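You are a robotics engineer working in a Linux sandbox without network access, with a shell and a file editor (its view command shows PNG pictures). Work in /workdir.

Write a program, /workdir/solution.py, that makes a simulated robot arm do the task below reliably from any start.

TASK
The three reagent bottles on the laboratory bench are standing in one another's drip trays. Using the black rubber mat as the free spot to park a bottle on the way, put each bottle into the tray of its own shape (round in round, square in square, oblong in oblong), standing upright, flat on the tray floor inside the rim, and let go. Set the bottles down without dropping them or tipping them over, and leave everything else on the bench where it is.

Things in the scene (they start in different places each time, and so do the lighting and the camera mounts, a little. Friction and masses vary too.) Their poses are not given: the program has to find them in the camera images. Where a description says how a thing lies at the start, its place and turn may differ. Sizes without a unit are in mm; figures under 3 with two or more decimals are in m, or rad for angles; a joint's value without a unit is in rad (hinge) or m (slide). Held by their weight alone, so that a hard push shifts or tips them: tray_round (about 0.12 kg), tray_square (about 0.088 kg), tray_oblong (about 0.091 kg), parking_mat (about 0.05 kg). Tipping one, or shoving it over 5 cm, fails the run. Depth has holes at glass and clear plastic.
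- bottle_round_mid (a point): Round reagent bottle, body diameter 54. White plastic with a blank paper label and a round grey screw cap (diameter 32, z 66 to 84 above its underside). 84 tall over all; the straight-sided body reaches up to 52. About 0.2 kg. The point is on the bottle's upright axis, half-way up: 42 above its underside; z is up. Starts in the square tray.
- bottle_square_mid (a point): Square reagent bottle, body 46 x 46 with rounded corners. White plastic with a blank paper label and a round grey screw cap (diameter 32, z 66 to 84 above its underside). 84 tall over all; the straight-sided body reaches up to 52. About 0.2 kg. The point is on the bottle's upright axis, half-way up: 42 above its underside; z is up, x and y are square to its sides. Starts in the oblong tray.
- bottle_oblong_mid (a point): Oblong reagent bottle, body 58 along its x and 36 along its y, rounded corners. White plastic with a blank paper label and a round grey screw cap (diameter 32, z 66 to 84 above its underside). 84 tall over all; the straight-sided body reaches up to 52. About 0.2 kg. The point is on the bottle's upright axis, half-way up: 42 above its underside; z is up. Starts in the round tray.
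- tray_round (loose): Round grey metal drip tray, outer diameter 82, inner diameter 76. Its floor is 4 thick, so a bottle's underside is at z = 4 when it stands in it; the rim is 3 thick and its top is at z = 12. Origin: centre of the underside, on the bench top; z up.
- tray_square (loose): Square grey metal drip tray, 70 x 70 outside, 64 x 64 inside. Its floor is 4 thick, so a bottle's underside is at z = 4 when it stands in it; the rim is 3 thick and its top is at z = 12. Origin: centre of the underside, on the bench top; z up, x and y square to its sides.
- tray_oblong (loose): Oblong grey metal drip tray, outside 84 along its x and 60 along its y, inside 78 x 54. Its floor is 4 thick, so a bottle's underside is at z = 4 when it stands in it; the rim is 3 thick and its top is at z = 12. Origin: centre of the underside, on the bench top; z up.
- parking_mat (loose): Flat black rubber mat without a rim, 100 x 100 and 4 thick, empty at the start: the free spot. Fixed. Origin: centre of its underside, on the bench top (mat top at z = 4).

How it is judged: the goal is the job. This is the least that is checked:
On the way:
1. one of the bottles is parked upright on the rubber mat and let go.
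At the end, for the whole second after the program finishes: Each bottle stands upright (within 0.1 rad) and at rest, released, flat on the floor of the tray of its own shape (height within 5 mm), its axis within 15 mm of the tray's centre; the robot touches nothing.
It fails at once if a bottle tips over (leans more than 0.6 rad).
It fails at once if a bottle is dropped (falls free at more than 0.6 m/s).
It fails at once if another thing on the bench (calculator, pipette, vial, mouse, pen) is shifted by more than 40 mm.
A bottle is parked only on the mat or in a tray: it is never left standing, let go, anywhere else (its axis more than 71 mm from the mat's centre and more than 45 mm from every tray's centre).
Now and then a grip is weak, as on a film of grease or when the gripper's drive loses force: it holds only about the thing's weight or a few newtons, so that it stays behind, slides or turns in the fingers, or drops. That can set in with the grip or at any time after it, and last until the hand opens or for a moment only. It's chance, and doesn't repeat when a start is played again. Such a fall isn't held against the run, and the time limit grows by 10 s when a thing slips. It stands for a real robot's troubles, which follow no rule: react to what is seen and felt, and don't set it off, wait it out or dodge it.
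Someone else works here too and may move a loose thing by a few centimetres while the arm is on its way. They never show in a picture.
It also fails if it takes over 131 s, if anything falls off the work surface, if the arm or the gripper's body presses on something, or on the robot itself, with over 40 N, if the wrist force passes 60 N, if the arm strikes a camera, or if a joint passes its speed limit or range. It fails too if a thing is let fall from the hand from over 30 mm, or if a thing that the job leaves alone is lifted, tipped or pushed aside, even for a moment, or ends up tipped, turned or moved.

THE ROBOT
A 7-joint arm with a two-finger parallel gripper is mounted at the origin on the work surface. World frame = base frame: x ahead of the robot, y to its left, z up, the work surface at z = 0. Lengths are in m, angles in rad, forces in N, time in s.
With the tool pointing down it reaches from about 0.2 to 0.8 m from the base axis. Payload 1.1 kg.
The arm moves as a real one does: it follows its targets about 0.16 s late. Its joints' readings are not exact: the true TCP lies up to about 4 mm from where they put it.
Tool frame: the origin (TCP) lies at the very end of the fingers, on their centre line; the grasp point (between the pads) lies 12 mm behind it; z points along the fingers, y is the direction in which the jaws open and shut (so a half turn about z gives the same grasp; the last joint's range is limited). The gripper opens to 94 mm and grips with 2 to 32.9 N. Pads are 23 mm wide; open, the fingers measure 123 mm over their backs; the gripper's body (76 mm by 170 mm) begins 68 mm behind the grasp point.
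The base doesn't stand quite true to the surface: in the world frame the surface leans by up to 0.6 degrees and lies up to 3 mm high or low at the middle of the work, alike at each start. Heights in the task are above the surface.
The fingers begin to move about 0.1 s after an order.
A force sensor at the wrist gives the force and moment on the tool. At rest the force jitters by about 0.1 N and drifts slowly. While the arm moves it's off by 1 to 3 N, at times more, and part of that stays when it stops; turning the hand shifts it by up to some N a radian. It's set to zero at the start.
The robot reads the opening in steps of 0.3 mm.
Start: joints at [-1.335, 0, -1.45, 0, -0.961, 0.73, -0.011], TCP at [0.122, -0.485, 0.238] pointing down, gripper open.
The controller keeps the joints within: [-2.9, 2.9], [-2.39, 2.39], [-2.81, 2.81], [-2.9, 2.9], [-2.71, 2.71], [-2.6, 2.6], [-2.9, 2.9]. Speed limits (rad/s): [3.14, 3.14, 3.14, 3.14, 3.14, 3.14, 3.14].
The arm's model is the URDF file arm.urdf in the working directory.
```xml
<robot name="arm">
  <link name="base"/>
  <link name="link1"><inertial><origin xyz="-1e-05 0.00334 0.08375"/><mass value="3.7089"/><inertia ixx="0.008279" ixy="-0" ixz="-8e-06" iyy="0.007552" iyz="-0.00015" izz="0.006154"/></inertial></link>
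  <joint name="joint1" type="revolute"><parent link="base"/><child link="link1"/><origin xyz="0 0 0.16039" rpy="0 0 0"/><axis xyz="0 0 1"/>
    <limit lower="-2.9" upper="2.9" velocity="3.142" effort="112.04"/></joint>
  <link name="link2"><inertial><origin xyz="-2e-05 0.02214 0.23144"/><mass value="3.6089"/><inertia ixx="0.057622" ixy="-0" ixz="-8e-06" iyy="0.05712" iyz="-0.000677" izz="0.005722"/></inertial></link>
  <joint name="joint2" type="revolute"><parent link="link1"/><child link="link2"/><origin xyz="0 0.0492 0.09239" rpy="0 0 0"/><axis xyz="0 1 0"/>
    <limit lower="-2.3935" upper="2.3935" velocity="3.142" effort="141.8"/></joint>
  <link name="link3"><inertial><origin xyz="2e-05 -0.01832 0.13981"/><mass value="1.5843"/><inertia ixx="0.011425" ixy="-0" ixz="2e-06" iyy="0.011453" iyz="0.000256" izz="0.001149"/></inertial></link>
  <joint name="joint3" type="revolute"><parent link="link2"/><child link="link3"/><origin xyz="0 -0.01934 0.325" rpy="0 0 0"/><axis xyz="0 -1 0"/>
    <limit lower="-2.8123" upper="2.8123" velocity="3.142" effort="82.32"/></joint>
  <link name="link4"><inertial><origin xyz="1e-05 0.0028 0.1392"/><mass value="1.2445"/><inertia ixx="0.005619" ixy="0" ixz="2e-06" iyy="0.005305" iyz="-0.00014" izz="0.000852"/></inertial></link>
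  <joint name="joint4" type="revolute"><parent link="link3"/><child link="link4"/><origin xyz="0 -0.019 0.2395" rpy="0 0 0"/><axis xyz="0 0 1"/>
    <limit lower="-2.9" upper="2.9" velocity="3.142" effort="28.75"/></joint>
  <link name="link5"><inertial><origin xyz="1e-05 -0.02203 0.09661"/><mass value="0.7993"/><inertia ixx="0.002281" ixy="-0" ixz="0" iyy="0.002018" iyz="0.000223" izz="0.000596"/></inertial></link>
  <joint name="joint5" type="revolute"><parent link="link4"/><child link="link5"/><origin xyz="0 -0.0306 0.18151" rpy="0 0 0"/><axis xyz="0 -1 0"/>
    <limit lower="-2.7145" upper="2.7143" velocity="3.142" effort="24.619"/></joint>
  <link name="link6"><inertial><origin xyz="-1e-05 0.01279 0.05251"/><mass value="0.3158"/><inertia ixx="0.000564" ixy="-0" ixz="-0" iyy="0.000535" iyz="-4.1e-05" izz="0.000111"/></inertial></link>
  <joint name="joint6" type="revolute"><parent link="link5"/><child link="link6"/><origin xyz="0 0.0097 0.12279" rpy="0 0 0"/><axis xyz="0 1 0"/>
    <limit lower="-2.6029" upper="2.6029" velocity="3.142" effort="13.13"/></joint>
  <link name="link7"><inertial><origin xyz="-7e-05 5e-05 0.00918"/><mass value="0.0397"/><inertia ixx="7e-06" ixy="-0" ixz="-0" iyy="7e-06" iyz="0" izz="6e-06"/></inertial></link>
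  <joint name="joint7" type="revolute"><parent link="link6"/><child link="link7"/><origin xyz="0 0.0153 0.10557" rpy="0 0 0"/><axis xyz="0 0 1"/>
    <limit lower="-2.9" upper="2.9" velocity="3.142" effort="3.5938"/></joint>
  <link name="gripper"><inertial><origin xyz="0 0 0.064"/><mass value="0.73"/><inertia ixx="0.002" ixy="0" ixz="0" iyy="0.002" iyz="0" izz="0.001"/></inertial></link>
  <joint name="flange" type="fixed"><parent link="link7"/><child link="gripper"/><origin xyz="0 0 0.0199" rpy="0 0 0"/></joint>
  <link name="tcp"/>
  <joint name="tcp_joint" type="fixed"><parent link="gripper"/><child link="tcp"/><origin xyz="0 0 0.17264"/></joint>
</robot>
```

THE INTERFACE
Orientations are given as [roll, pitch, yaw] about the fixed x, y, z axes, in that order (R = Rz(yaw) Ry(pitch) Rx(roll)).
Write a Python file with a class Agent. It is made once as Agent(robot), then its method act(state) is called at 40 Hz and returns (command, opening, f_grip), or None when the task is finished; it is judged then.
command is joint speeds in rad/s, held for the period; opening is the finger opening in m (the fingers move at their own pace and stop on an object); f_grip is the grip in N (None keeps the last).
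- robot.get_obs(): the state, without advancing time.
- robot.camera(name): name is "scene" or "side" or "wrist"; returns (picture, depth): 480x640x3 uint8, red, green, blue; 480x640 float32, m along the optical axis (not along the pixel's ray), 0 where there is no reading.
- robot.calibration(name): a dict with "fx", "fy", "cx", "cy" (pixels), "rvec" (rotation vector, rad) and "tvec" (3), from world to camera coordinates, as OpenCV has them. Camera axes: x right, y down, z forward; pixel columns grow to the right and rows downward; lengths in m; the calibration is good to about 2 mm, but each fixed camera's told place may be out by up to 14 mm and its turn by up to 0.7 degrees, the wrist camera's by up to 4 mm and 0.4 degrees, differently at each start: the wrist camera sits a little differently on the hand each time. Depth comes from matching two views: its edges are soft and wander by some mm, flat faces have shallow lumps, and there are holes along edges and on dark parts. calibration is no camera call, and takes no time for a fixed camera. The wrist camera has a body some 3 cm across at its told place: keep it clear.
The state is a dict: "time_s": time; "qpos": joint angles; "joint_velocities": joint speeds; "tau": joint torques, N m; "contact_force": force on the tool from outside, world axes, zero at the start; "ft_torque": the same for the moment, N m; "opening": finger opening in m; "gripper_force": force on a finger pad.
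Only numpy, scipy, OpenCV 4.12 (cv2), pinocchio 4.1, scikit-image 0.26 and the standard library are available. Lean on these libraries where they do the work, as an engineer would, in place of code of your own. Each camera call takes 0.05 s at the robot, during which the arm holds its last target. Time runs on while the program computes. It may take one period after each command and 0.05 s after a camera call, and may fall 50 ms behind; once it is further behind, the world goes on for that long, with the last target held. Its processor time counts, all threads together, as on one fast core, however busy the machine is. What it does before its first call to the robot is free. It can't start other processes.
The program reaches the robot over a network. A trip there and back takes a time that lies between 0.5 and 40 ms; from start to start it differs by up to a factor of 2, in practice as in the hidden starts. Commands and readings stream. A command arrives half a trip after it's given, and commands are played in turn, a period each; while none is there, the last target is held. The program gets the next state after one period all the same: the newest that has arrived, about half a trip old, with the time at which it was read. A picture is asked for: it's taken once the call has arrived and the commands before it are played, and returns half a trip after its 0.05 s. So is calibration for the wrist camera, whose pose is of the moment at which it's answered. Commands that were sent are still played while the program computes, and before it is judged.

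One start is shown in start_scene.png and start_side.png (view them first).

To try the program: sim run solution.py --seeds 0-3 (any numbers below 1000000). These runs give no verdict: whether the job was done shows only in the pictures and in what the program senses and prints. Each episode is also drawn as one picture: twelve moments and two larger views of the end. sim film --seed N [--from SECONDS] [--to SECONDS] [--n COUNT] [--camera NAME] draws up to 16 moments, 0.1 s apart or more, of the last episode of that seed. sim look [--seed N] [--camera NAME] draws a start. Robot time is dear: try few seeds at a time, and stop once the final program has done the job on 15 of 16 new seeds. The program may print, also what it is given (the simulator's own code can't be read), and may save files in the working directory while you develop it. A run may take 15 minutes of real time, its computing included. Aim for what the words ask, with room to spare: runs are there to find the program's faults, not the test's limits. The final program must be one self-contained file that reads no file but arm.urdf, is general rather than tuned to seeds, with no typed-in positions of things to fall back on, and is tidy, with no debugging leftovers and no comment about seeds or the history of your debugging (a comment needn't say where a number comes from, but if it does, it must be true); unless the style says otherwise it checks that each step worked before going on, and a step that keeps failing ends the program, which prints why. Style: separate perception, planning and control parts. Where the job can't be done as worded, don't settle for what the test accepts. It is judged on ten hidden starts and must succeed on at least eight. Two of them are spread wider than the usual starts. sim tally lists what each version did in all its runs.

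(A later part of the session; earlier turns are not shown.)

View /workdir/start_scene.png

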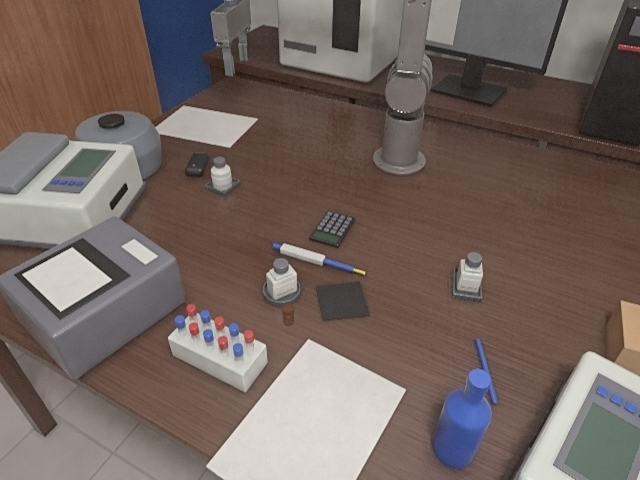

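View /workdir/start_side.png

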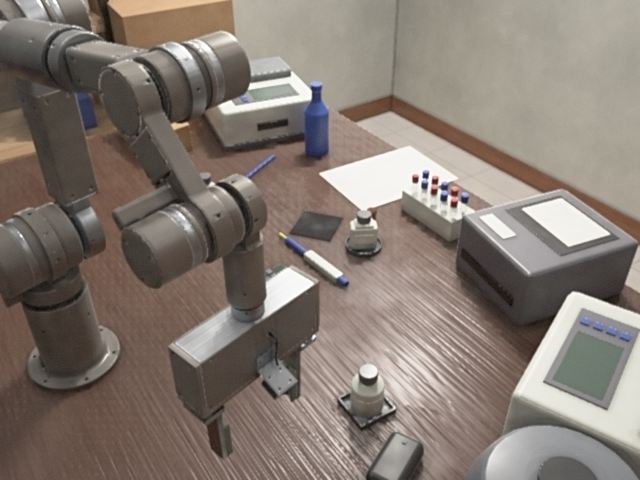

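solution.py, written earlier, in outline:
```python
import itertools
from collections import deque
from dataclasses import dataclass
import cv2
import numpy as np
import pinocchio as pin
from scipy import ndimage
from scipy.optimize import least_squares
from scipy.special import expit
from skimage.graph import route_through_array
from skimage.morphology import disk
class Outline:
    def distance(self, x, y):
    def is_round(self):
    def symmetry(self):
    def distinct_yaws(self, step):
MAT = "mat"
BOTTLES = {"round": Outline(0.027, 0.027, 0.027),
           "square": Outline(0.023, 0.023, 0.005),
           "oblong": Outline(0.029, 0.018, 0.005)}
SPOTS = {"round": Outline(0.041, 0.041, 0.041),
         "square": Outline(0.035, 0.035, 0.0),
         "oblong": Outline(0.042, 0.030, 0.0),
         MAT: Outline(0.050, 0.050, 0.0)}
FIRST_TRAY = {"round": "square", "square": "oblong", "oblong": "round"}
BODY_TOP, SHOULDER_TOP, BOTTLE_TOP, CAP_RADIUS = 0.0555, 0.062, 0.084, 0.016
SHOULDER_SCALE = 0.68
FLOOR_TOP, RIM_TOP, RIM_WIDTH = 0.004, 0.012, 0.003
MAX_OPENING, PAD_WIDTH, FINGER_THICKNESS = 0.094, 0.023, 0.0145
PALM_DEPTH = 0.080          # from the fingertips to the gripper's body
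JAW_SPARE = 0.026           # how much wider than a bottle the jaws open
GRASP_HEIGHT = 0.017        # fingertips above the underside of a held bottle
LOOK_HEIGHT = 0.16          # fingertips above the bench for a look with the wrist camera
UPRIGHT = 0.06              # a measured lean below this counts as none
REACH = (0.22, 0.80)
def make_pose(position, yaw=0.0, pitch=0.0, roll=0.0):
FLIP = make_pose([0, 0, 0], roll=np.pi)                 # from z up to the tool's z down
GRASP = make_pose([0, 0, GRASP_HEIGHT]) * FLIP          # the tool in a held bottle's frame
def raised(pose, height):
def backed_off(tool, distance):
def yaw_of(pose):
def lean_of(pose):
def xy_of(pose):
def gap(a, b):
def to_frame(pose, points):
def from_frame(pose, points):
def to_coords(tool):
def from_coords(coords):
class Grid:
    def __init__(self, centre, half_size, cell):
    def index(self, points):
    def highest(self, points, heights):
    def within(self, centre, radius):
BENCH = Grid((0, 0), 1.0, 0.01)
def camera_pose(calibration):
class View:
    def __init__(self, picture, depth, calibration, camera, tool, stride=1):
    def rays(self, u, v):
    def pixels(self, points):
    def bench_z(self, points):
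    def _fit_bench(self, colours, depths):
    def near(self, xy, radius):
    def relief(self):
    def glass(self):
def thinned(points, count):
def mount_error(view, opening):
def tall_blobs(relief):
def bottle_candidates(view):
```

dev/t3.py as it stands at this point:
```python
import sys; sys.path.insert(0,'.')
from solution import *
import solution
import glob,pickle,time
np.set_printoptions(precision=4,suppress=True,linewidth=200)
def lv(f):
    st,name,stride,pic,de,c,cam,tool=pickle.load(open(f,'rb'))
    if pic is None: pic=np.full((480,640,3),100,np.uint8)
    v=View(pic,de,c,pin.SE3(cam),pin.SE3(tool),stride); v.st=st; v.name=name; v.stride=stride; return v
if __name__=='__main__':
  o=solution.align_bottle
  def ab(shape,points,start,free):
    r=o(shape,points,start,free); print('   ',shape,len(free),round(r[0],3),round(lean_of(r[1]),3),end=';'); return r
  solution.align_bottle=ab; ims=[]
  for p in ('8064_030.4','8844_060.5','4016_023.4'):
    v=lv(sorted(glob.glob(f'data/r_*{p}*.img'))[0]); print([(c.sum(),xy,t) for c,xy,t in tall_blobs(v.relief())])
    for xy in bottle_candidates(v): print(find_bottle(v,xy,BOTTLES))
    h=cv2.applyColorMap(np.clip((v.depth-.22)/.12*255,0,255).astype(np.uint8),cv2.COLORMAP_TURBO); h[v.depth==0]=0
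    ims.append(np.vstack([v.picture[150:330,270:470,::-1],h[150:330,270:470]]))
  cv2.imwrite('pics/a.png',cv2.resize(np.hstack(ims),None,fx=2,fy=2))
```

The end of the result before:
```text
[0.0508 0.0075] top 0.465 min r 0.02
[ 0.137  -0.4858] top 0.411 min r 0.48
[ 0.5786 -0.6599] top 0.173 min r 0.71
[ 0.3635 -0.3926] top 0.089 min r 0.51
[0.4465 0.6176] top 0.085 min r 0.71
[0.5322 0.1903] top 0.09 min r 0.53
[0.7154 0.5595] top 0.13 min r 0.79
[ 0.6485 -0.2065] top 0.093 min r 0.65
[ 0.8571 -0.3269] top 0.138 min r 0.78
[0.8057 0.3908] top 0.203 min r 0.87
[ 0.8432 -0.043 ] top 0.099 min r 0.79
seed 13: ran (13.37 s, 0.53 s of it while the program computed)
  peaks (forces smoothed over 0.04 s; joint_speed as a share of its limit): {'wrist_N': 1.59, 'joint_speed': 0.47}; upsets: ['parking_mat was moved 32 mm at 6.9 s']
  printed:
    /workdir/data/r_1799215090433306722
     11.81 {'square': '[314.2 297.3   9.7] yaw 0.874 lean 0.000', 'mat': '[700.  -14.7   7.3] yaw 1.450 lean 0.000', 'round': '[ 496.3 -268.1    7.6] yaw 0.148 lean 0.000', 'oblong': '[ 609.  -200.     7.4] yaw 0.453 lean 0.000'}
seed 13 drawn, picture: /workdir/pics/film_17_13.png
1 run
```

```bash
cd /workdir; awk 'length>100{print FILENAME": "FNR": "length}' solution.py; wc -l solution.py; sed -n '/^# Planning$/,$p' solution.py
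```

```text
solution.py: 508: 101
solution.py: 581: 102
1045 solution.py
# Planning
# ================================================================================================

GLASS_HEIGHT = 0.06         # assumed for things that the depth does not show
CLEARANCE = 0.014           # under a carried bottle
MAX_TWIST = 2.5
HANDY = BENCH.within((0, 0), 0.78) & ~BENCH.within((0, 0), 0.24) & (BENCH.xy[..., 0] > 0.03)


class World:
    """What is known of the bench: bottles, spots, and the heights of everything else."""

    def __init__(self):
        self.bottles, self.spots = {}, {}
        self.clutter = np.zeros((BENCH.size, BENCH.size))
        self.glass = np.zeros((BENCH.size, BENCH.size), bool)
        self.mat_used = False

    def add_clutter(self, view, bottle_places):
        """Merge a view into the map, without the bottles. Bench that is seen bare is cleared."""
        relief = view.relief()
        for cells, xy, _ in list(tall_blobs(relief)):
            if any(np.linalg.norm(xy - place) < 0.06 for place in bottle_places):
                relief[ndimage.binary_dilation(cells, disk(2))] = 0
        bare = ndimage.binary_erosion(np.abs(relief) < 0.008)
        self.clutter = np.where(bare, 0, np.maximum(self.clutter, relief * (relief > 0.008)))
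        self.glass[BENCH.index(view.glass())] = True

    def obstacles(self, radius, without=None):
        """The highest thing within a radius of each cell, leaving out one bottle."""
        heights = np.maximum(self.clutter, GLASS_HEIGHT * self.glass)
        for shape, pose in self.bottles.items():
            if shape != without:
                cells = BENCH.within(xy_of(pose), 0.04)
                heights[cells] = np.maximum(heights[cells], FLOOR_TOP + BOTTLE_TOP)
        return cv2.dilate(heights, disk(round(radius / BENCH.cell)))

    def bench_z(self, places):
        """The bench's height at rows of x, y, interpolated between the spots."""
        spots = np.array([pose.translation for pose in self.spots.values()])
        weights = 1 / (np.sum((places[:, None] - spots[:, :2]) ** 2, axis=-1) + 1e-4)
        return weights @ spots[:, 2] / weights.sum(1) - FLOOR_TOP

    def spot_under(self, shape):
        name = min(self.spots, key=lambda name: gap(self.spots[name], self.bottles[shape]))
        return name if gap(self.spots[name], self.bottles[shape]) < 0.07 else None

    def is_free(self, name, shape):
        """Whether no bottle but the given one takes up a spot."""
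        return all(self.spot_under(other) != name for other in self.bottles if other != shape)

    def stands_on(self, shape, name):
        """Whether a bottle stands upright, flat on the floor of a spot and near its centre."""
        bottle, spot = self.bottles[shape], self.spots[name]
        return (gap(bottle, spot) < (0.009 if name == shape else 0.03) and lean_of(bottle) < UPRIGHT
                and abs(bottle.translation[2] - spot.translation[2]) < 0.0035)


def next_transfer(world):
    """The bottle to move next and the spot to take it to, or None if there is nothing to do.

    A bottle that stands badly comes first, then one that can go home, then the least detour."""
    options = []
    for shape, bottle in world.bottles.items():
        name = shape if world.mat_used and world.is_free(shape, shape) else MAT
        if world.is_free(name, shape) and not world.stands_on(shape, name):
            settled = any(world.stands_on(shape, other) for other in SPOTS)
            spot, home = world.spots[name], world.spots[shape]
            detour = gap(bottle, spot) + gap(spot, home) - gap(bottle, home)
            options.append((settled, name == MAT, detour, shape, name))
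    return min(options)[3:] if options else None


def nearest_footing(world, shape):
    """The nearest pose in which a held bottle would stand flat: clear of rims, edges and clutter."""
    bottle = world.bottles[shape]
    xy, z = xy_of(bottle), bottle.translation[2]
    clear = HANDY & (world.obstacles(0.04, shape) == 0)
    for name, spot in world.spots.items():
        clear &= spot_distance(name, *xy_of(spot), yaw_of(spot), BENCH.xy) > 0.04
    has_landed = z < world.bench_z(xy[None])[0] + 0.002
    if not (has_landed or clear[BENCH.index(xy)]):
        xy = BENCH.xy[clear][np.linalg.norm(BENCH.xy[clear] - xy, axis=1).argmin()]
    for name, spot in world.spots.items():
        if world.is_free(name, shape) and gap(bottle, spot) < np.hypot(*(xy - xy_of(bottle))):
            return make_pose(spot.translation, yaw_of(bottle))
    return make_pose([*xy, world.bench_z(xy[None])[0]], yaw_of(bottle))


def jaw_opening(shape):
    return 2 * BOTTLES[shape].half_y + JAW_SPARE


def hand_points(opening):
    """Points in the tool frame under the fingers, the gripper's body and the wrist camera."""
    back = opening / 2 + FINGER_THICKNESS
    fingers = itertools.product((-PAD_WIDTH / 2, PAD_WIDTH / 2), (-back, back), [0.0])
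    palm = itertools.product((-0.038, 0, 0.038), np.linspace(-0.085, 0.085, 7), [-PALM_DEPTH])
    return np.array([*fingers, *palm, (-0.095, 0.02, -0.135)])


def hand_options(shape, bottle, grasp):
    """The tool poses that hold a bottle at a pose, given its symmetry."""
    step = BOTTLES[shape].symmetry
    return [bottle * make_pose([0, 0, 0], turn) * grasp
            for turn in np.arange(0, 2 * np.pi - step / 2, step)]


def nearest_hand(shape, bottle, grasp, tool):
    """The way to hold a bottle at a pose that turns the hand least."""
    turn = yaw_of(bottle.inverse() * tool * grasp.inverse())
    if not BOTTLES[shape].is_round:
        turn = BOTTLES[shape].symmetry * round(turn / BOTTLES[shape].symmetry)
    return bottle * make_pose([0, 0, 0], turn) * grasp


def plan_hand(world, shape, bottle, grasp, tool):
    """The best way to hold a bottle at a pose: clear of other things, with little turning."""
    maps = [world.obstacles(margin, without=shape) for margin in (0.01, 0.02, 0.03)]
    hand, twist_now = hand_points(jaw_opening(shape)), to_coords(tool)[3]

    def cost(option):
        twist, points = to_coords(option)[3], from_frame(option, hand)
        crowding = sum(np.any(m[BENCH.index(points)] > points[:, 2] - 0.006) for m in maps)
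        turning = 0.2 * twist ** 2 + 0.3 * abs(twist - twist_now)
        return abs(twist) > MAX_TWIST, crowding ** 2 + turning

    return min(hand_options(shape, bottle, grasp), key=cost)


def travel_height(world, places):
    """The least height of the fingertips at which the empty hand is clear, however it is turned."""
    least = np.maximum(world.obstacles(0.07), world.obstacles(0.12) - PALM_DEPTH) + 0.03
    return least[BENCH.index(places)]


def plan_travel(world, start, goal):
    """A direct path for the empty hand that rises over whatever is in the way."""
    path = np.linspace(to_coords(start), to_coords(goal), 60)
    radius = np.hypot(path[:, 0], path[:, 1])
    path[:, :2] *= (np.maximum(radius, min(0.3, radius[0], radius[-1])) / radius)[:, None]
    return lifted_path(path, np.maximum(path[:, 2], travel_height(world, path)))


def plan_carry(world, shape, grasp, start, goal):
    """A path to just above a goal that keeps a bottle low over clear bench, around the clutter."""
    hang = grasp.translation[2]
    floor = np.maximum(world.obstacles(0.06, shape), world.obstacles(0.11, shape) - PALM_DEPTH - hang)
    cost = 1 + 300 * np.maximum(floor - RIM_TOP, 0)
    cost += sum(3 * (world.obstacles(radius, shape) > 0) for radius in (0.02, 0.04, 0.06))
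    cost[~HANDY] += 100
    cells, _ = route_through_array(cv2.GaussianBlur(cost, (0, 0), 1.2),
                                   BENCH.index(xy_of(start)), BENCH.index(xy_of(goal)))
    route = np.vstack([xy_of(start), BENCH.xy[tuple(np.transpose(cells))][1:-1], xy_of(goal)])
    route = np.pad(route, ((12, 12), (0, 0)), "reflect", reflect_type="odd")
    route = ndimage.gaussian_filter1d(route, 3, axis=0)[12:-12]
    path = np.linspace(to_coords(start), to_coords(goal), len(route))
    path[:, :2] = route
    least = world.bench_z(route) + np.maximum(floor[BENCH.index(path)], RIM_TOP) + CLEARANCE + hang
    return lifted_path(path, least)[:-1]


def lifted_path(path, least):
    """The path raised smoothly to at least the given heights, with vertical legs at both ends."""
    lifted = path.copy()
    lifted[:, 2] = ndimage.uniform_filter1d(ndimage.maximum_filter1d(least, 7), 7)
    return np.vstack([path[0], lifted, path[-1]])


# ================================================================================================
# Control
# ================================================================================================

PERIOD = 0.025
LAG = 0.2                   # from a command to the reading that shows its effect
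GRIP_FORCE = 30.0
TURN_SPEED, JOINT_SPEED = 1.3, 2.2
TRAVEL_SPEED, CARRY_SPEED, APPROACH_SPEED, LIFT_SPEED, TOUCH_SPEED = 0.45, 0.14, 0.08, 0.03, 0.009


class Arm:
    """Motions are generators that yield one vector of joint speeds per period."""

    def __init__(self):
        self.model = pin.buildModelFromUrdf("arm.urdf")
        self.data = self.model.createData()
        self.frame = self.model.getFrameId("tcp")
        self.state = self.target = None
        self.opening = MAX_OPENING

    def update(self, state):
        self.state = state
        if self.target is None:
            self.target = np.array(state["qpos"], float)

    def forward(self, joints):
        pin.framesForwardKinematics(self.model, self.data, np.asarray(joints, float))
        return self.data.oMf[self.frame].copy()

    def inverse(self, tool, joints):
        """Damped Newton steps. The spare freedom goes to bending joints 3 and 5 in proportion."""
        share = np.array([0, 0, -0.663, 0, 1, 0, 0])
        for _ in range(3):
            now = self.forward(joints)
            error = np.r_[tool.translation - now.translation,
                          pin.log3(tool.rotation @ now.rotation.T), -share @ joints]
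            jacobian = np.vstack([pin.computeFrameJacobian(
                self.model, self.data, joints, self.frame, pin.LOCAL_WORLD_ALIGNED), share])
            joints = joints + np.linalg.solve(jacobian.T @ jacobian + 1e-4 * np.eye(7),
                                              jacobian.T @ error)
        return np.clip(joints, self.model.lowerPositionLimit + 0.05,
                       self.model.upperPositionLimit - 0.05)

    @property
    def tool(self):
        return self.forward(self.state["qpos"])

    @property
    def commanded(self):
        return self.forward(self.target)

    @property
    def grip_is_weak(self):
        return self.state["gripper_force"] < 0.7 * GRIP_FORCE

    def step_to(self, tool):
        speeds = (self.inverse(tool, self.target) - self.target) / PERIOD
        speeds /= max(1.0, np.abs(speeds).max() / JOINT_SPEED)
        self.target = self.target + speeds * PERIOD
        return speeds

    def hold(self, seconds):
        for _ in range(round(seconds / PERIOD)):
            yield np.zeros(7)

    def settle(self):
        yield from self.hold(0.25)
        for _ in range(20):
            if np.abs(self.state["joint_velocities"]).max() < 0.012:
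                return
            yield np.zeros(7)

    def follow(self, path, speed, stop=None, recoil=False):
        """Run along rows of tool coordinates, and settle. False if stop() cut the motion short.

        With recoil, a stop also takes back the steps that the lagging arm has yet to make."""
        steps = np.diff(path, axis=0)
        times = np.r_[0, np.cumsum(np.hypot(np.linalg.norm(steps[:, :3], axis=1) / speed,
                                            np.linalg.norm(steps[:, 3:], axis=1) / TURN_SPEED))]
        ramp = np.hanning(round((0.2 + 0.9 * speed) / PERIOD))[1:-1]
        progress = np.cumsum(np.convolve(np.ones(int(times[-1] / PERIOD) + 1), ramp))
        recent = deque([self.commanded], maxlen=round(LAG / PERIOD))
        for time in times[-1] * progress / progress[-1]:
            if stop and stop():
                if recoil:
                    yield self.step_to(recent[0])
                yield from self.settle()
                return False
            recent.append(from_coords([np.interp(time, times, column) for column in path.T]))
            yield self.step_to(recent[-1])
        yield from self.settle()
        return True

    def move(self, tool, speed, stop=None, recoil=False):
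        path = np.array([to_coords(self.commanded), to_coords(tool)])
        return (yield from self.follow(path, speed, stop, recoil))

    def lower(self, tool, speed, force):
        """Move down to a pose. False if the tool was pushed back with the given force before."""
        limit = self.state["contact_force"][2] + force
        return (yield from self.move(tool, speed, lambda: self.state["contact_force"][2] > limit,
                                     recoil=speed > TOUCH_SPEED))

    def set_jaws(self, opening):
        """Order an opening and wait until the fingers have stopped."""
        self.opening = opening
        yield from self.hold(0.25)
        for _ in range(15):
            before = self.state["opening"]
            yield from self.hold(0.1)
            if abs(self.state["opening"] - before) < 0.0005:
                return


# ================================================================================================
# Task
# ================================================================================================

ATTEMPTS = 4
GLANCE_INTERVAL = 0.3       # between looks at a carried bottle
REVIEW_DEADLINE = 122.0     # later than this there is no time for a last round of looks


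class GiveUp(Exception):
    """The job cannot be finished."""


class StepFailed(Exception):
    """A transfer went wrong, and may be tried again."""


def has_slipped(before, after):
    change = before * after.inverse()
    return np.linalg.norm(change.translation) > 0.004 or lean_of(change) > 0.07


class Task:
    """The sequence of steps, each a generator of joint speeds."""

    def __init__(self, robot, arm):
        self.arm, self.world = arm, World()
        self.cameras = Cameras(robot, arm.tool, arm.state["opening"])
        self.grasp = GRASP          # the tool in the frame of the held bottle, as last seen

    def run(self):
        try:
            yield from self.survey()
            for _ in range(ATTEMPTS):
                yield from self.sort()
                if self.arm.state["time_s"] < REVIEW_DEADLINE:
                    yield from self.review()
                if all(self.world.stands_on(shape, shape) for shape in BOTTLES):
                    print("Done: each bottle was seen standing in its own tray.")
                    return
            raise GiveUp("the bottles do not stay in their trays")
        except GiveUp as reason:
            print(f"Giving up: {reason}.")

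    def sort(self):
        failures = 0
        while transfer := next_transfer(self.world):
            shape, name = transfer
            try:
                yield from self.pick(shape)
                yield from self.place(shape, name)
                failures = 0
            except StepFailed as reason:
                failures += 1
                self.report(shape, reason)
                yield from self.withdraw(shape)
                if failures == ATTEMPTS:
                    raise GiveUp(f"{failures} transfers in a row failed") from reason

    def report(self, shape, trouble):
        print(f"At {self.arm.state['time_s']:.1f} s the {shape} bottle {trouble}.")

    # ---- looking -------------------------------------------------------------------------------

    def view(self, camera="wrist", stride=1):
        return self.cameras.view(camera, self.arm.tool, stride)

    def look_from(self, tool):
        yield from self.arm.follow(plan_travel(self.world, self.arm.commanded, tool), TRAVEL_SPEED)
        return self.view()

    def look_at(self, xy, height=LOOK_HEIGHT):
        xy = xy * np.clip(np.hypot(*xy), *REACH) / np.hypot(*xy)
        height = max(height, travel_height(self.world, xy))
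        return (yield from self.look_from(from_coords([*xy, height, 0, 0, 0])))

    def overview(self, source):
        """A wide view: from a fixed camera by name, or from the raised hand at a bearing."""
        if isinstance(source, str):
            return self.view(source)
        return (yield from self.look_at(0.5 * np.array([np.cos(source), np.sin(source)]), 0.33))

    def survey(self):
        """Find the bottles, their trays and the mat: roughly from afar, then each from close by."""
        world = self.world
        for source in ("scene", "side", 0.9, 0.3, -0.3, -0.9):
            wide = yield from self.overview(source)
            places = bottle_candidates(wide)
            if source == "scene":
                world.add_clutter(wide, places)
            stops = [(xy, False) for xy in places
                     if all(np.linalg.norm(xy - xy_of(b)) > 0.06 for b in world.bottles.values())]
            mats = [(xy, True) for xy in mat_candidates(wide)[:2]]
            stops = sorted(stops + mats[:1], key=lambda stop: np.arctan2(stop[0][1], stop[0][0]))
            for xy, is_mat in stops + mats[1:]:
                if MAT in world.spots if is_mat else len(world.bottles) == len(BOTTLES):
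                    continue
                view = yield from self.look_at(xy)
                world.add_clutter(view, places + [xy_of(b) for b in world.bottles.values()])
                if is_mat:
                    self.note_spot(view, MAT, xy)
                elif shape := self.note_bottle(view, xy, BOTTLES):
                    if not self.note_spot(view, FIRST_TRAY[shape], xy_of(world.bottles[shape])):
                        del world.bottles[shape]
            if len(world.spots) == len(SPOTS) and len(world.bottles) == len(BOTTLES):
                return
        raise GiveUp(f"found only the bottles {list(world.bottles)} and spots {list(world.spots)}")

    def note_bottle(self, view, xy, wanted):
        """Record the wanted bottle that a view shows nearest to xy, and return its shape."""
        for place in sorted(bottle_candidates(view), key=lambda place: np.linalg.norm(place - xy)):
            found = find_bottle(view, place, BOTTLES) if np.linalg.norm(place - xy) < 0.1 else None
            if found and found[0] in wanted:
                self.world.bottles[found[0]] = found[1]
                return found[0]
        return None

    def note_spot(self, view, name, xy):
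        pose = find_spot(view, name, xy)
        if pose is not None:
            self.world.spots[name] = pose
        return pose is not None

    def inspect(self, shape, view):
        """Update a bottle and the spot under it from a view, searching on if it isn't in there."""
        world = self.world
        if not self.note_bottle(view, xy_of(world.bottles[shape]), [shape]):
            view = yield from self.search(shape)
        if name := world.spot_under(shape):
            self.note_spot(view, name, xy_of(world.bottles[shape]))
        world.mat_used |= world.stands_on(shape, MAT)

    def search(self, shape):
        """Find a bottle that is not where it was expected, and return a close view of it."""
        last = xy_of(self.world.bottles[shape])
        others = [xy_of(pose) for other, pose in self.world.bottles.items() if other != shape]
        for camera in ("wrist", "scene", "side"):
            yield from self.look_at(last * (1 - 0.06 / np.hypot(*last)), 0.25)
            places = [xy for xy in bottle_candidates(self.view(camera))
                      if all(np.linalg.norm(xy - other) > 0.04 for other in others)]
            for xy in sorted(places, key=lambda place: np.linalg.norm(place - last))[:2]:
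                view = yield from self.look_at(xy)
                if self.note_bottle(view, xy, [shape]):
                    return view
        raise GiveUp(f"the {shape} bottle is not to be seen standing anywhere within reach")

    def review(self):
        """Look once more at the bottles that the hand is not above."""
        tool, bottles = self.arm.tool, self.world.bottles
        for shape in sorted(bottles, key=lambda shape: gap(bottles[shape], tool))[1:]:
            yield from self.inspect(shape, (yield from self.look_at(xy_of(bottles[shape]))))

    def held(self, shape, view):
        """The present grasp on a bottle, or None if it has left the fingers."""
        grasp = find_held_bottle(view, shape, self.arm.state["opening"], self.grasp)
        self.world.bottles[shape] = view.tool * (self.grasp if grasp is None else grasp).inverse()
        return grasp

    def slip_watch(self, shape):
        """A stop condition: the grip is felt to give, or a glance shows the bottle shifting in it.

        Glances are taken at intervals, and at once when the hand feels lighter."""
        start, loads = self.arm.state, deque(maxlen=16)
        glanced = start["time_s"]

        def slipping():
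            nonlocal glanced
            state = self.arm.state
            if (abs(state["opening"] - start["opening"]) > 0.0015
                    or state["gripper_force"] < 0.7 * start["gripper_force"]):
                return True
            loads.append(-state["contact_force"][2])
            lighter = np.median(loads) - np.mean(list(loads)[-2:])
            if lighter > 6.0:
                return True
            if state["time_s"] < glanced + (0.1 if lighter > 0.9 else GLANCE_INTERVAL):
                return False
            glanced = state["time_s"]
            grasp = self.held(shape, self.view(stride=3))
            return grasp is None or has_slipped(self.grasp, grasp)

        return slipping

    # ---- handling ------------------------------------------------------------------------------

    def pick(self, shape):
        """Close in on a bottle, looking again on the way down, and grip its body."""
        arm, world = self.arm, self.world
        arm.opening = jaw_opening(shape)
        for _ in range(ATTEMPTS):
            tool = plan_hand(world, shape, world.bottles[shape], GRASP, arm.commanded)
            view = yield from self.look_from(backed_off(tool, LOOK_HEIGHT - GRASP_HEIGHT))
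            yield from self.inspect(shape, view)
            seen = world.bottles[shape]
            planned, tool = tool, nearest_hand(shape, seen, GRASP, tool)
            if gap(planned, tool) > 0.01:
                continue
            yield from arm.move(backed_off(tool, BOTTLE_TOP), 2 * APPROACH_SPEED)
            found = find_bottle(self.view(), xy_of(backed_off(tool, 0.03)), [shape])
            if found and gap(found[1], seen) < 0.004:
                yield from self.grip(shape, tool)
                return
        raise StepFailed("could not be lined up with the fingers")

    def grip(self, shape, tool):
        """Close the hand at a pose and lift a little. If the grip is weak, open and grip anew."""
        arm = self.arm
        for _ in range(ATTEMPTS):
            if not (yield from arm.lower(tool, APPROACH_SPEED, 6.0)):
                raise StepFailed("could not be reached: the fingers met something")
            yield from arm.set_jaws(0.0)
            if abs(arm.state["opening"] - 2 * BOTTLES[shape].half_y) > 0.004:
                raise StepFailed("is not squarely between the fingers")
            self.grasp = GRASP
            self.check_grasp(shape)
            gripped, grasp = arm.commanded, self.grasp
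            yield from arm.move(raised(gripped, 0.012), LIFT_SPEED)
            self.check_grasp(shape)
            if not (has_slipped(grasp, self.grasp) or arm.grip_is_weak):
                return
            self.report(shape, "is held too weakly to be carried")
            yield from self.set_down(gripped * grasp.inverse() * self.grasp)
            tool = yield from self.loosen(shape)
        raise StepFailed("cannot be gripped firmly")

    def loosen(self, shape):
        """Open the fingers around a standing bottle, and return the pose for a fresh grip."""
        yield from self.arm.set_jaws(jaw_opening(shape))
        self.check_grasp(shape)
        bottle = self.world.bottles[shape]
        if lean_of(bottle) > UPRIGHT:
            raise StepFailed("does not stand upright")
        return make_pose(bottle.translation, yaw_of(bottle)) * GRASP

    def check_grasp(self, shape):
        """Measure how the bottle sits in the fingers."""
        grasp = self.held(shape, self.view(stride=2))
        if grasp is None:
            raise StepFailed("is not in the fingers")
        self.grasp = grasp

    def carry(self, shape, bottle):
        """Bring the held bottle to just above a pose. After a slip, go on with the grasp as it
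        now is if the fingers still bear the bottle, or else with a new one."""
        arm, world = self.arm, self.world
        for _ in range(3 * ATTEMPTS):
            goal = plan_hand(world, shape, bottle, self.grasp, arm.commanded)
            path = plan_carry(world, shape, self.grasp, arm.commanded, goal)
            watch, before = self.slip_watch(shape), self.grasp
            arrived = ((yield from arm.follow(path[:2], APPROACH_SPEED, watch)) and not watch()
                       and (yield from arm.follow(path[1:], CARRY_SPEED, watch)))
            self.check_grasp(shape)
            if arrived:
                return
            hang = self.grasp.translation[2]
            slide = hang - before.translation[2]
            self.report(shape, f"is not held steadily, and has slid {1000 * slide:.0f} mm")
            if hang > BODY_TOP - 0.008 or (arm.grip_is_weak and slide > CLEARANCE - 0.003):
                yield from self.regrip(shape)
        raise GiveUp(f"the {shape} bottle keeps slipping")

    def regrip(self, shape):
        """Stand a bottle that is sliding out of the hand on something flat, and grip it anew."""
        arm = self.arm
        footing = nearest_footing(self.world, shape)
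        height = self.world.bottles[shape].translation[2] - footing.translation[2]
        yield from arm.lower(raised(footing, max(height, 0.0)) * self.grasp, LIFT_SPEED, 6.0)
        self.check_grasp(shape)
        yield from self.set_down(footing * self.grasp)
        yield from self.grip(shape, (yield from self.loosen(shape)))

    def place(self, shape, name):
        """Carry the held bottle to a spot, see that the spot is still there, and set it down."""
        arm, world = self.arm, self.world
        for _ in range(ATTEMPTS):
            yield from self.carry(shape, world.spots[name])
            spot = align_spot(self.view(), name, world.spots[name])
            if spot is None or gap(spot, world.spots[name]) > 0.008:
                yield from self.relocate(shape, name)
                continue
            world.spots[name] = spot
            yield from self.set_down(nearest_hand(shape, spot, self.grasp, arm.commanded))
            self.check_grasp(shape)
            if world.bottles[shape].translation[2] < spot.translation[2] + 0.004:
                break
            self.report(shape, "has stopped short of the floor")
        else:
            raise GiveUp(f"the {shape} bottle cannot be brought down on the {name} spot")
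        yield from self.withdraw(shape)
        if not world.stands_on(shape, name):
            raise StepFailed(f"does not stand properly on the {name} spot")

    def relocate(self, shape, name):
        """Find a spot that has been moved, taking the held bottle out of the camera's way."""
        spot = self.world.spots[name]
        for back in (0.06, 0.11):
            aside = make_pose(back * self.arm.commanded.rotation[:, 0] * [1, 1, 0]) * spot
            yield from self.carry(shape, aside)
            if self.note_spot(self.view(), name, xy_of(spot)):
                return

    def set_down(self, goal):
        """Lower the held bottle until it is felt to stand, at about the tool pose goal."""
        arm = self.arm
        height = arm.commanded.translation[2] - goal.translation[2]
        yield from arm.lower(raised(goal, np.clip(height, 0.0, 0.010)), LIFT_SPEED, 6.0)
        yield from arm.lower(raised(goal, -0.005), TOUCH_SPEED, 3.0)

    def withdraw(self, shape):
        """Let go, rise clear and look at the result."""
        arm = self.arm
        yield from arm.set_jaws(jaw_opening(shape))
        rise = max(0.0, LOOK_HEIGHT - arm.commanded.translation[2])
        yield from arm.move(backed_off(arm.commanded, rise), 3 * APPROACH_SPEED)
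        yield from self.inspect(shape, self.view())


class Agent:
    def __init__(self, robot):
        cv2.setNumThreads(1)
        self.robot, self.arm, self.steps = robot, Arm(), None

    def act(self, state):
        self.arm.update(state)
        if self.steps is None:
            self.steps = Task(self.robot, self.arm).run()
        speeds = next(self.steps, None)
        return None if speeds is None else (speeds, self.arm.opening, GRIP_FORCE)
```

```bash
cd /workdir; python3 - <<'E'
s=open('solution.py').read()
def rep(a,b):
    global s
    assert s.count(a)==1,(s.count(a),a); s=s.replace(a,b)
def between(a,b,t):
    global s
    i=s.index(a); j=s.index(b,i); s=s[:i]+t+s[j:]
between("    def regrip(self","    def place(self",'''    def stand(self, shape):
        """Bring a bottle that is not safe in the hand down on the nearest flat place."""
        footing = nearest_footing(self.world, shape)
        height = self.world.bottles[shape].translation[2] - footing.translation[2]
        yield from self.arm.lower(raised(footing, max(height, 0.0)) * self.grasp, LIFT_SPEED, 6.0)
        yield from self.set_down(footing * self.grasp)

''')
rep('''                yield from self.regrip(shape)
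''','''                yield from self.stand(shape)
                yield from self.grip(shape, (yield from self.loosen(shape)))
''')
rep('''                self.report(shape, reason)
''','''                self.report(shape, reason)
                if self.arm.is_gripping:
                    yield from self.stand(shape)
''')
rep('''    @property
    def grip_is_weak''','''    @property
    def is_gripping(self):
        return self.opening == 0 and self.state["opening"] > CAP_RADIUS

    @property
    def grip_is_weak''')
rep('''                raise StepFailed("is not squarely between the fingers")
            self.grasp = GRASP
''','''                raise StepFailed("is not squarely between the fingers")
''')
rep('''            yield from arm.set_jaws(0.0)
''','''            yield from arm.set_jaws(0.0)
            self.grasp = GRASP
''')
rep("The nearest pose in which a held bottle would stand flat: clear of rims, edges and clutter.","The nearest pose in which a held bottle stands flat: clear of rims, edges and clutter.")
rep('''    floor = np.maximum(world.obstacles(0.06, shape), world.obstacles(0.11, shape) - PALM_DEPTH - hang)''','''    floor = np.maximum(world.obstacles(0.06, shape),
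                       world.obstacles(0.11, shape) - PALM_DEPTH - hang)''')
rep("MAX_TWIST = 2.5\nHANDY","MAX_TWIST = 2.5\n# The part of the bench over which a bottle may be carried.\nHANDY")
open('solution.py','w').write(s)
E
python3 -c "import solution" && sim run solution.py --seeds 100-103
```

```text
seed 100: ran (76.98 s, 1.77 s of it while the program computed)
  peaks (forces smoothed over 0.04 s; joint_speed as a share of its limit): {'wrist_N': 9.72, 'joint_speed': 0.31}
  printed:
    At 12.2 s the oblong bottle is held too weakly to be carried.
    Done: each bottle was seen standing in its own tray.
seed 101: ran (74.03 s, 1.82 s of it while the program computed)
  peaks (forces smoothed over 0.04 s; joint_speed as a share of its limit): {'wrist_N': 10.12, 'joint_speed': 0.33}
  printed:
    Done: each bottle was seen standing in its own tray.
seed 102: ran (77.56 s, 1.85 s of it while the program computed)
  peaks (forces smoothed over 0.04 s; joint_speed as a share of its limit): {'wrist_N': 9.29, 'joint_speed': 0.33}; upsets: ['parking_mat was moved 26 mm at 4.3 s']
  printed:
    At 27.2 s the square bottle is held too weakly to be carried.
    Done: each bottle was seen standing in its own tray.
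seed 103: ran (76.1 s, 1.83 s of it while the program computed)
  peaks (forces smoothed over 0.04 s; joint_speed as a share of its limit): {'wrist_N': 10.26, 'joint_speed': 0.3}; upsets: ['parking_mat was moved 18 mm at 4.2 s']
  printed:
    Done: each bottle was seen standing in its own tray.
seed 100 drawn, picture: /workdir/pics/film_21_100.png
seed 101 drawn, picture: /workdir/pics/film_21_101.png
seed 102 drawn, picture: /workdir/pics/film_21_102.png
seed 103 drawn, picture: /workdir/pics/film_21_103.png
4 run
```

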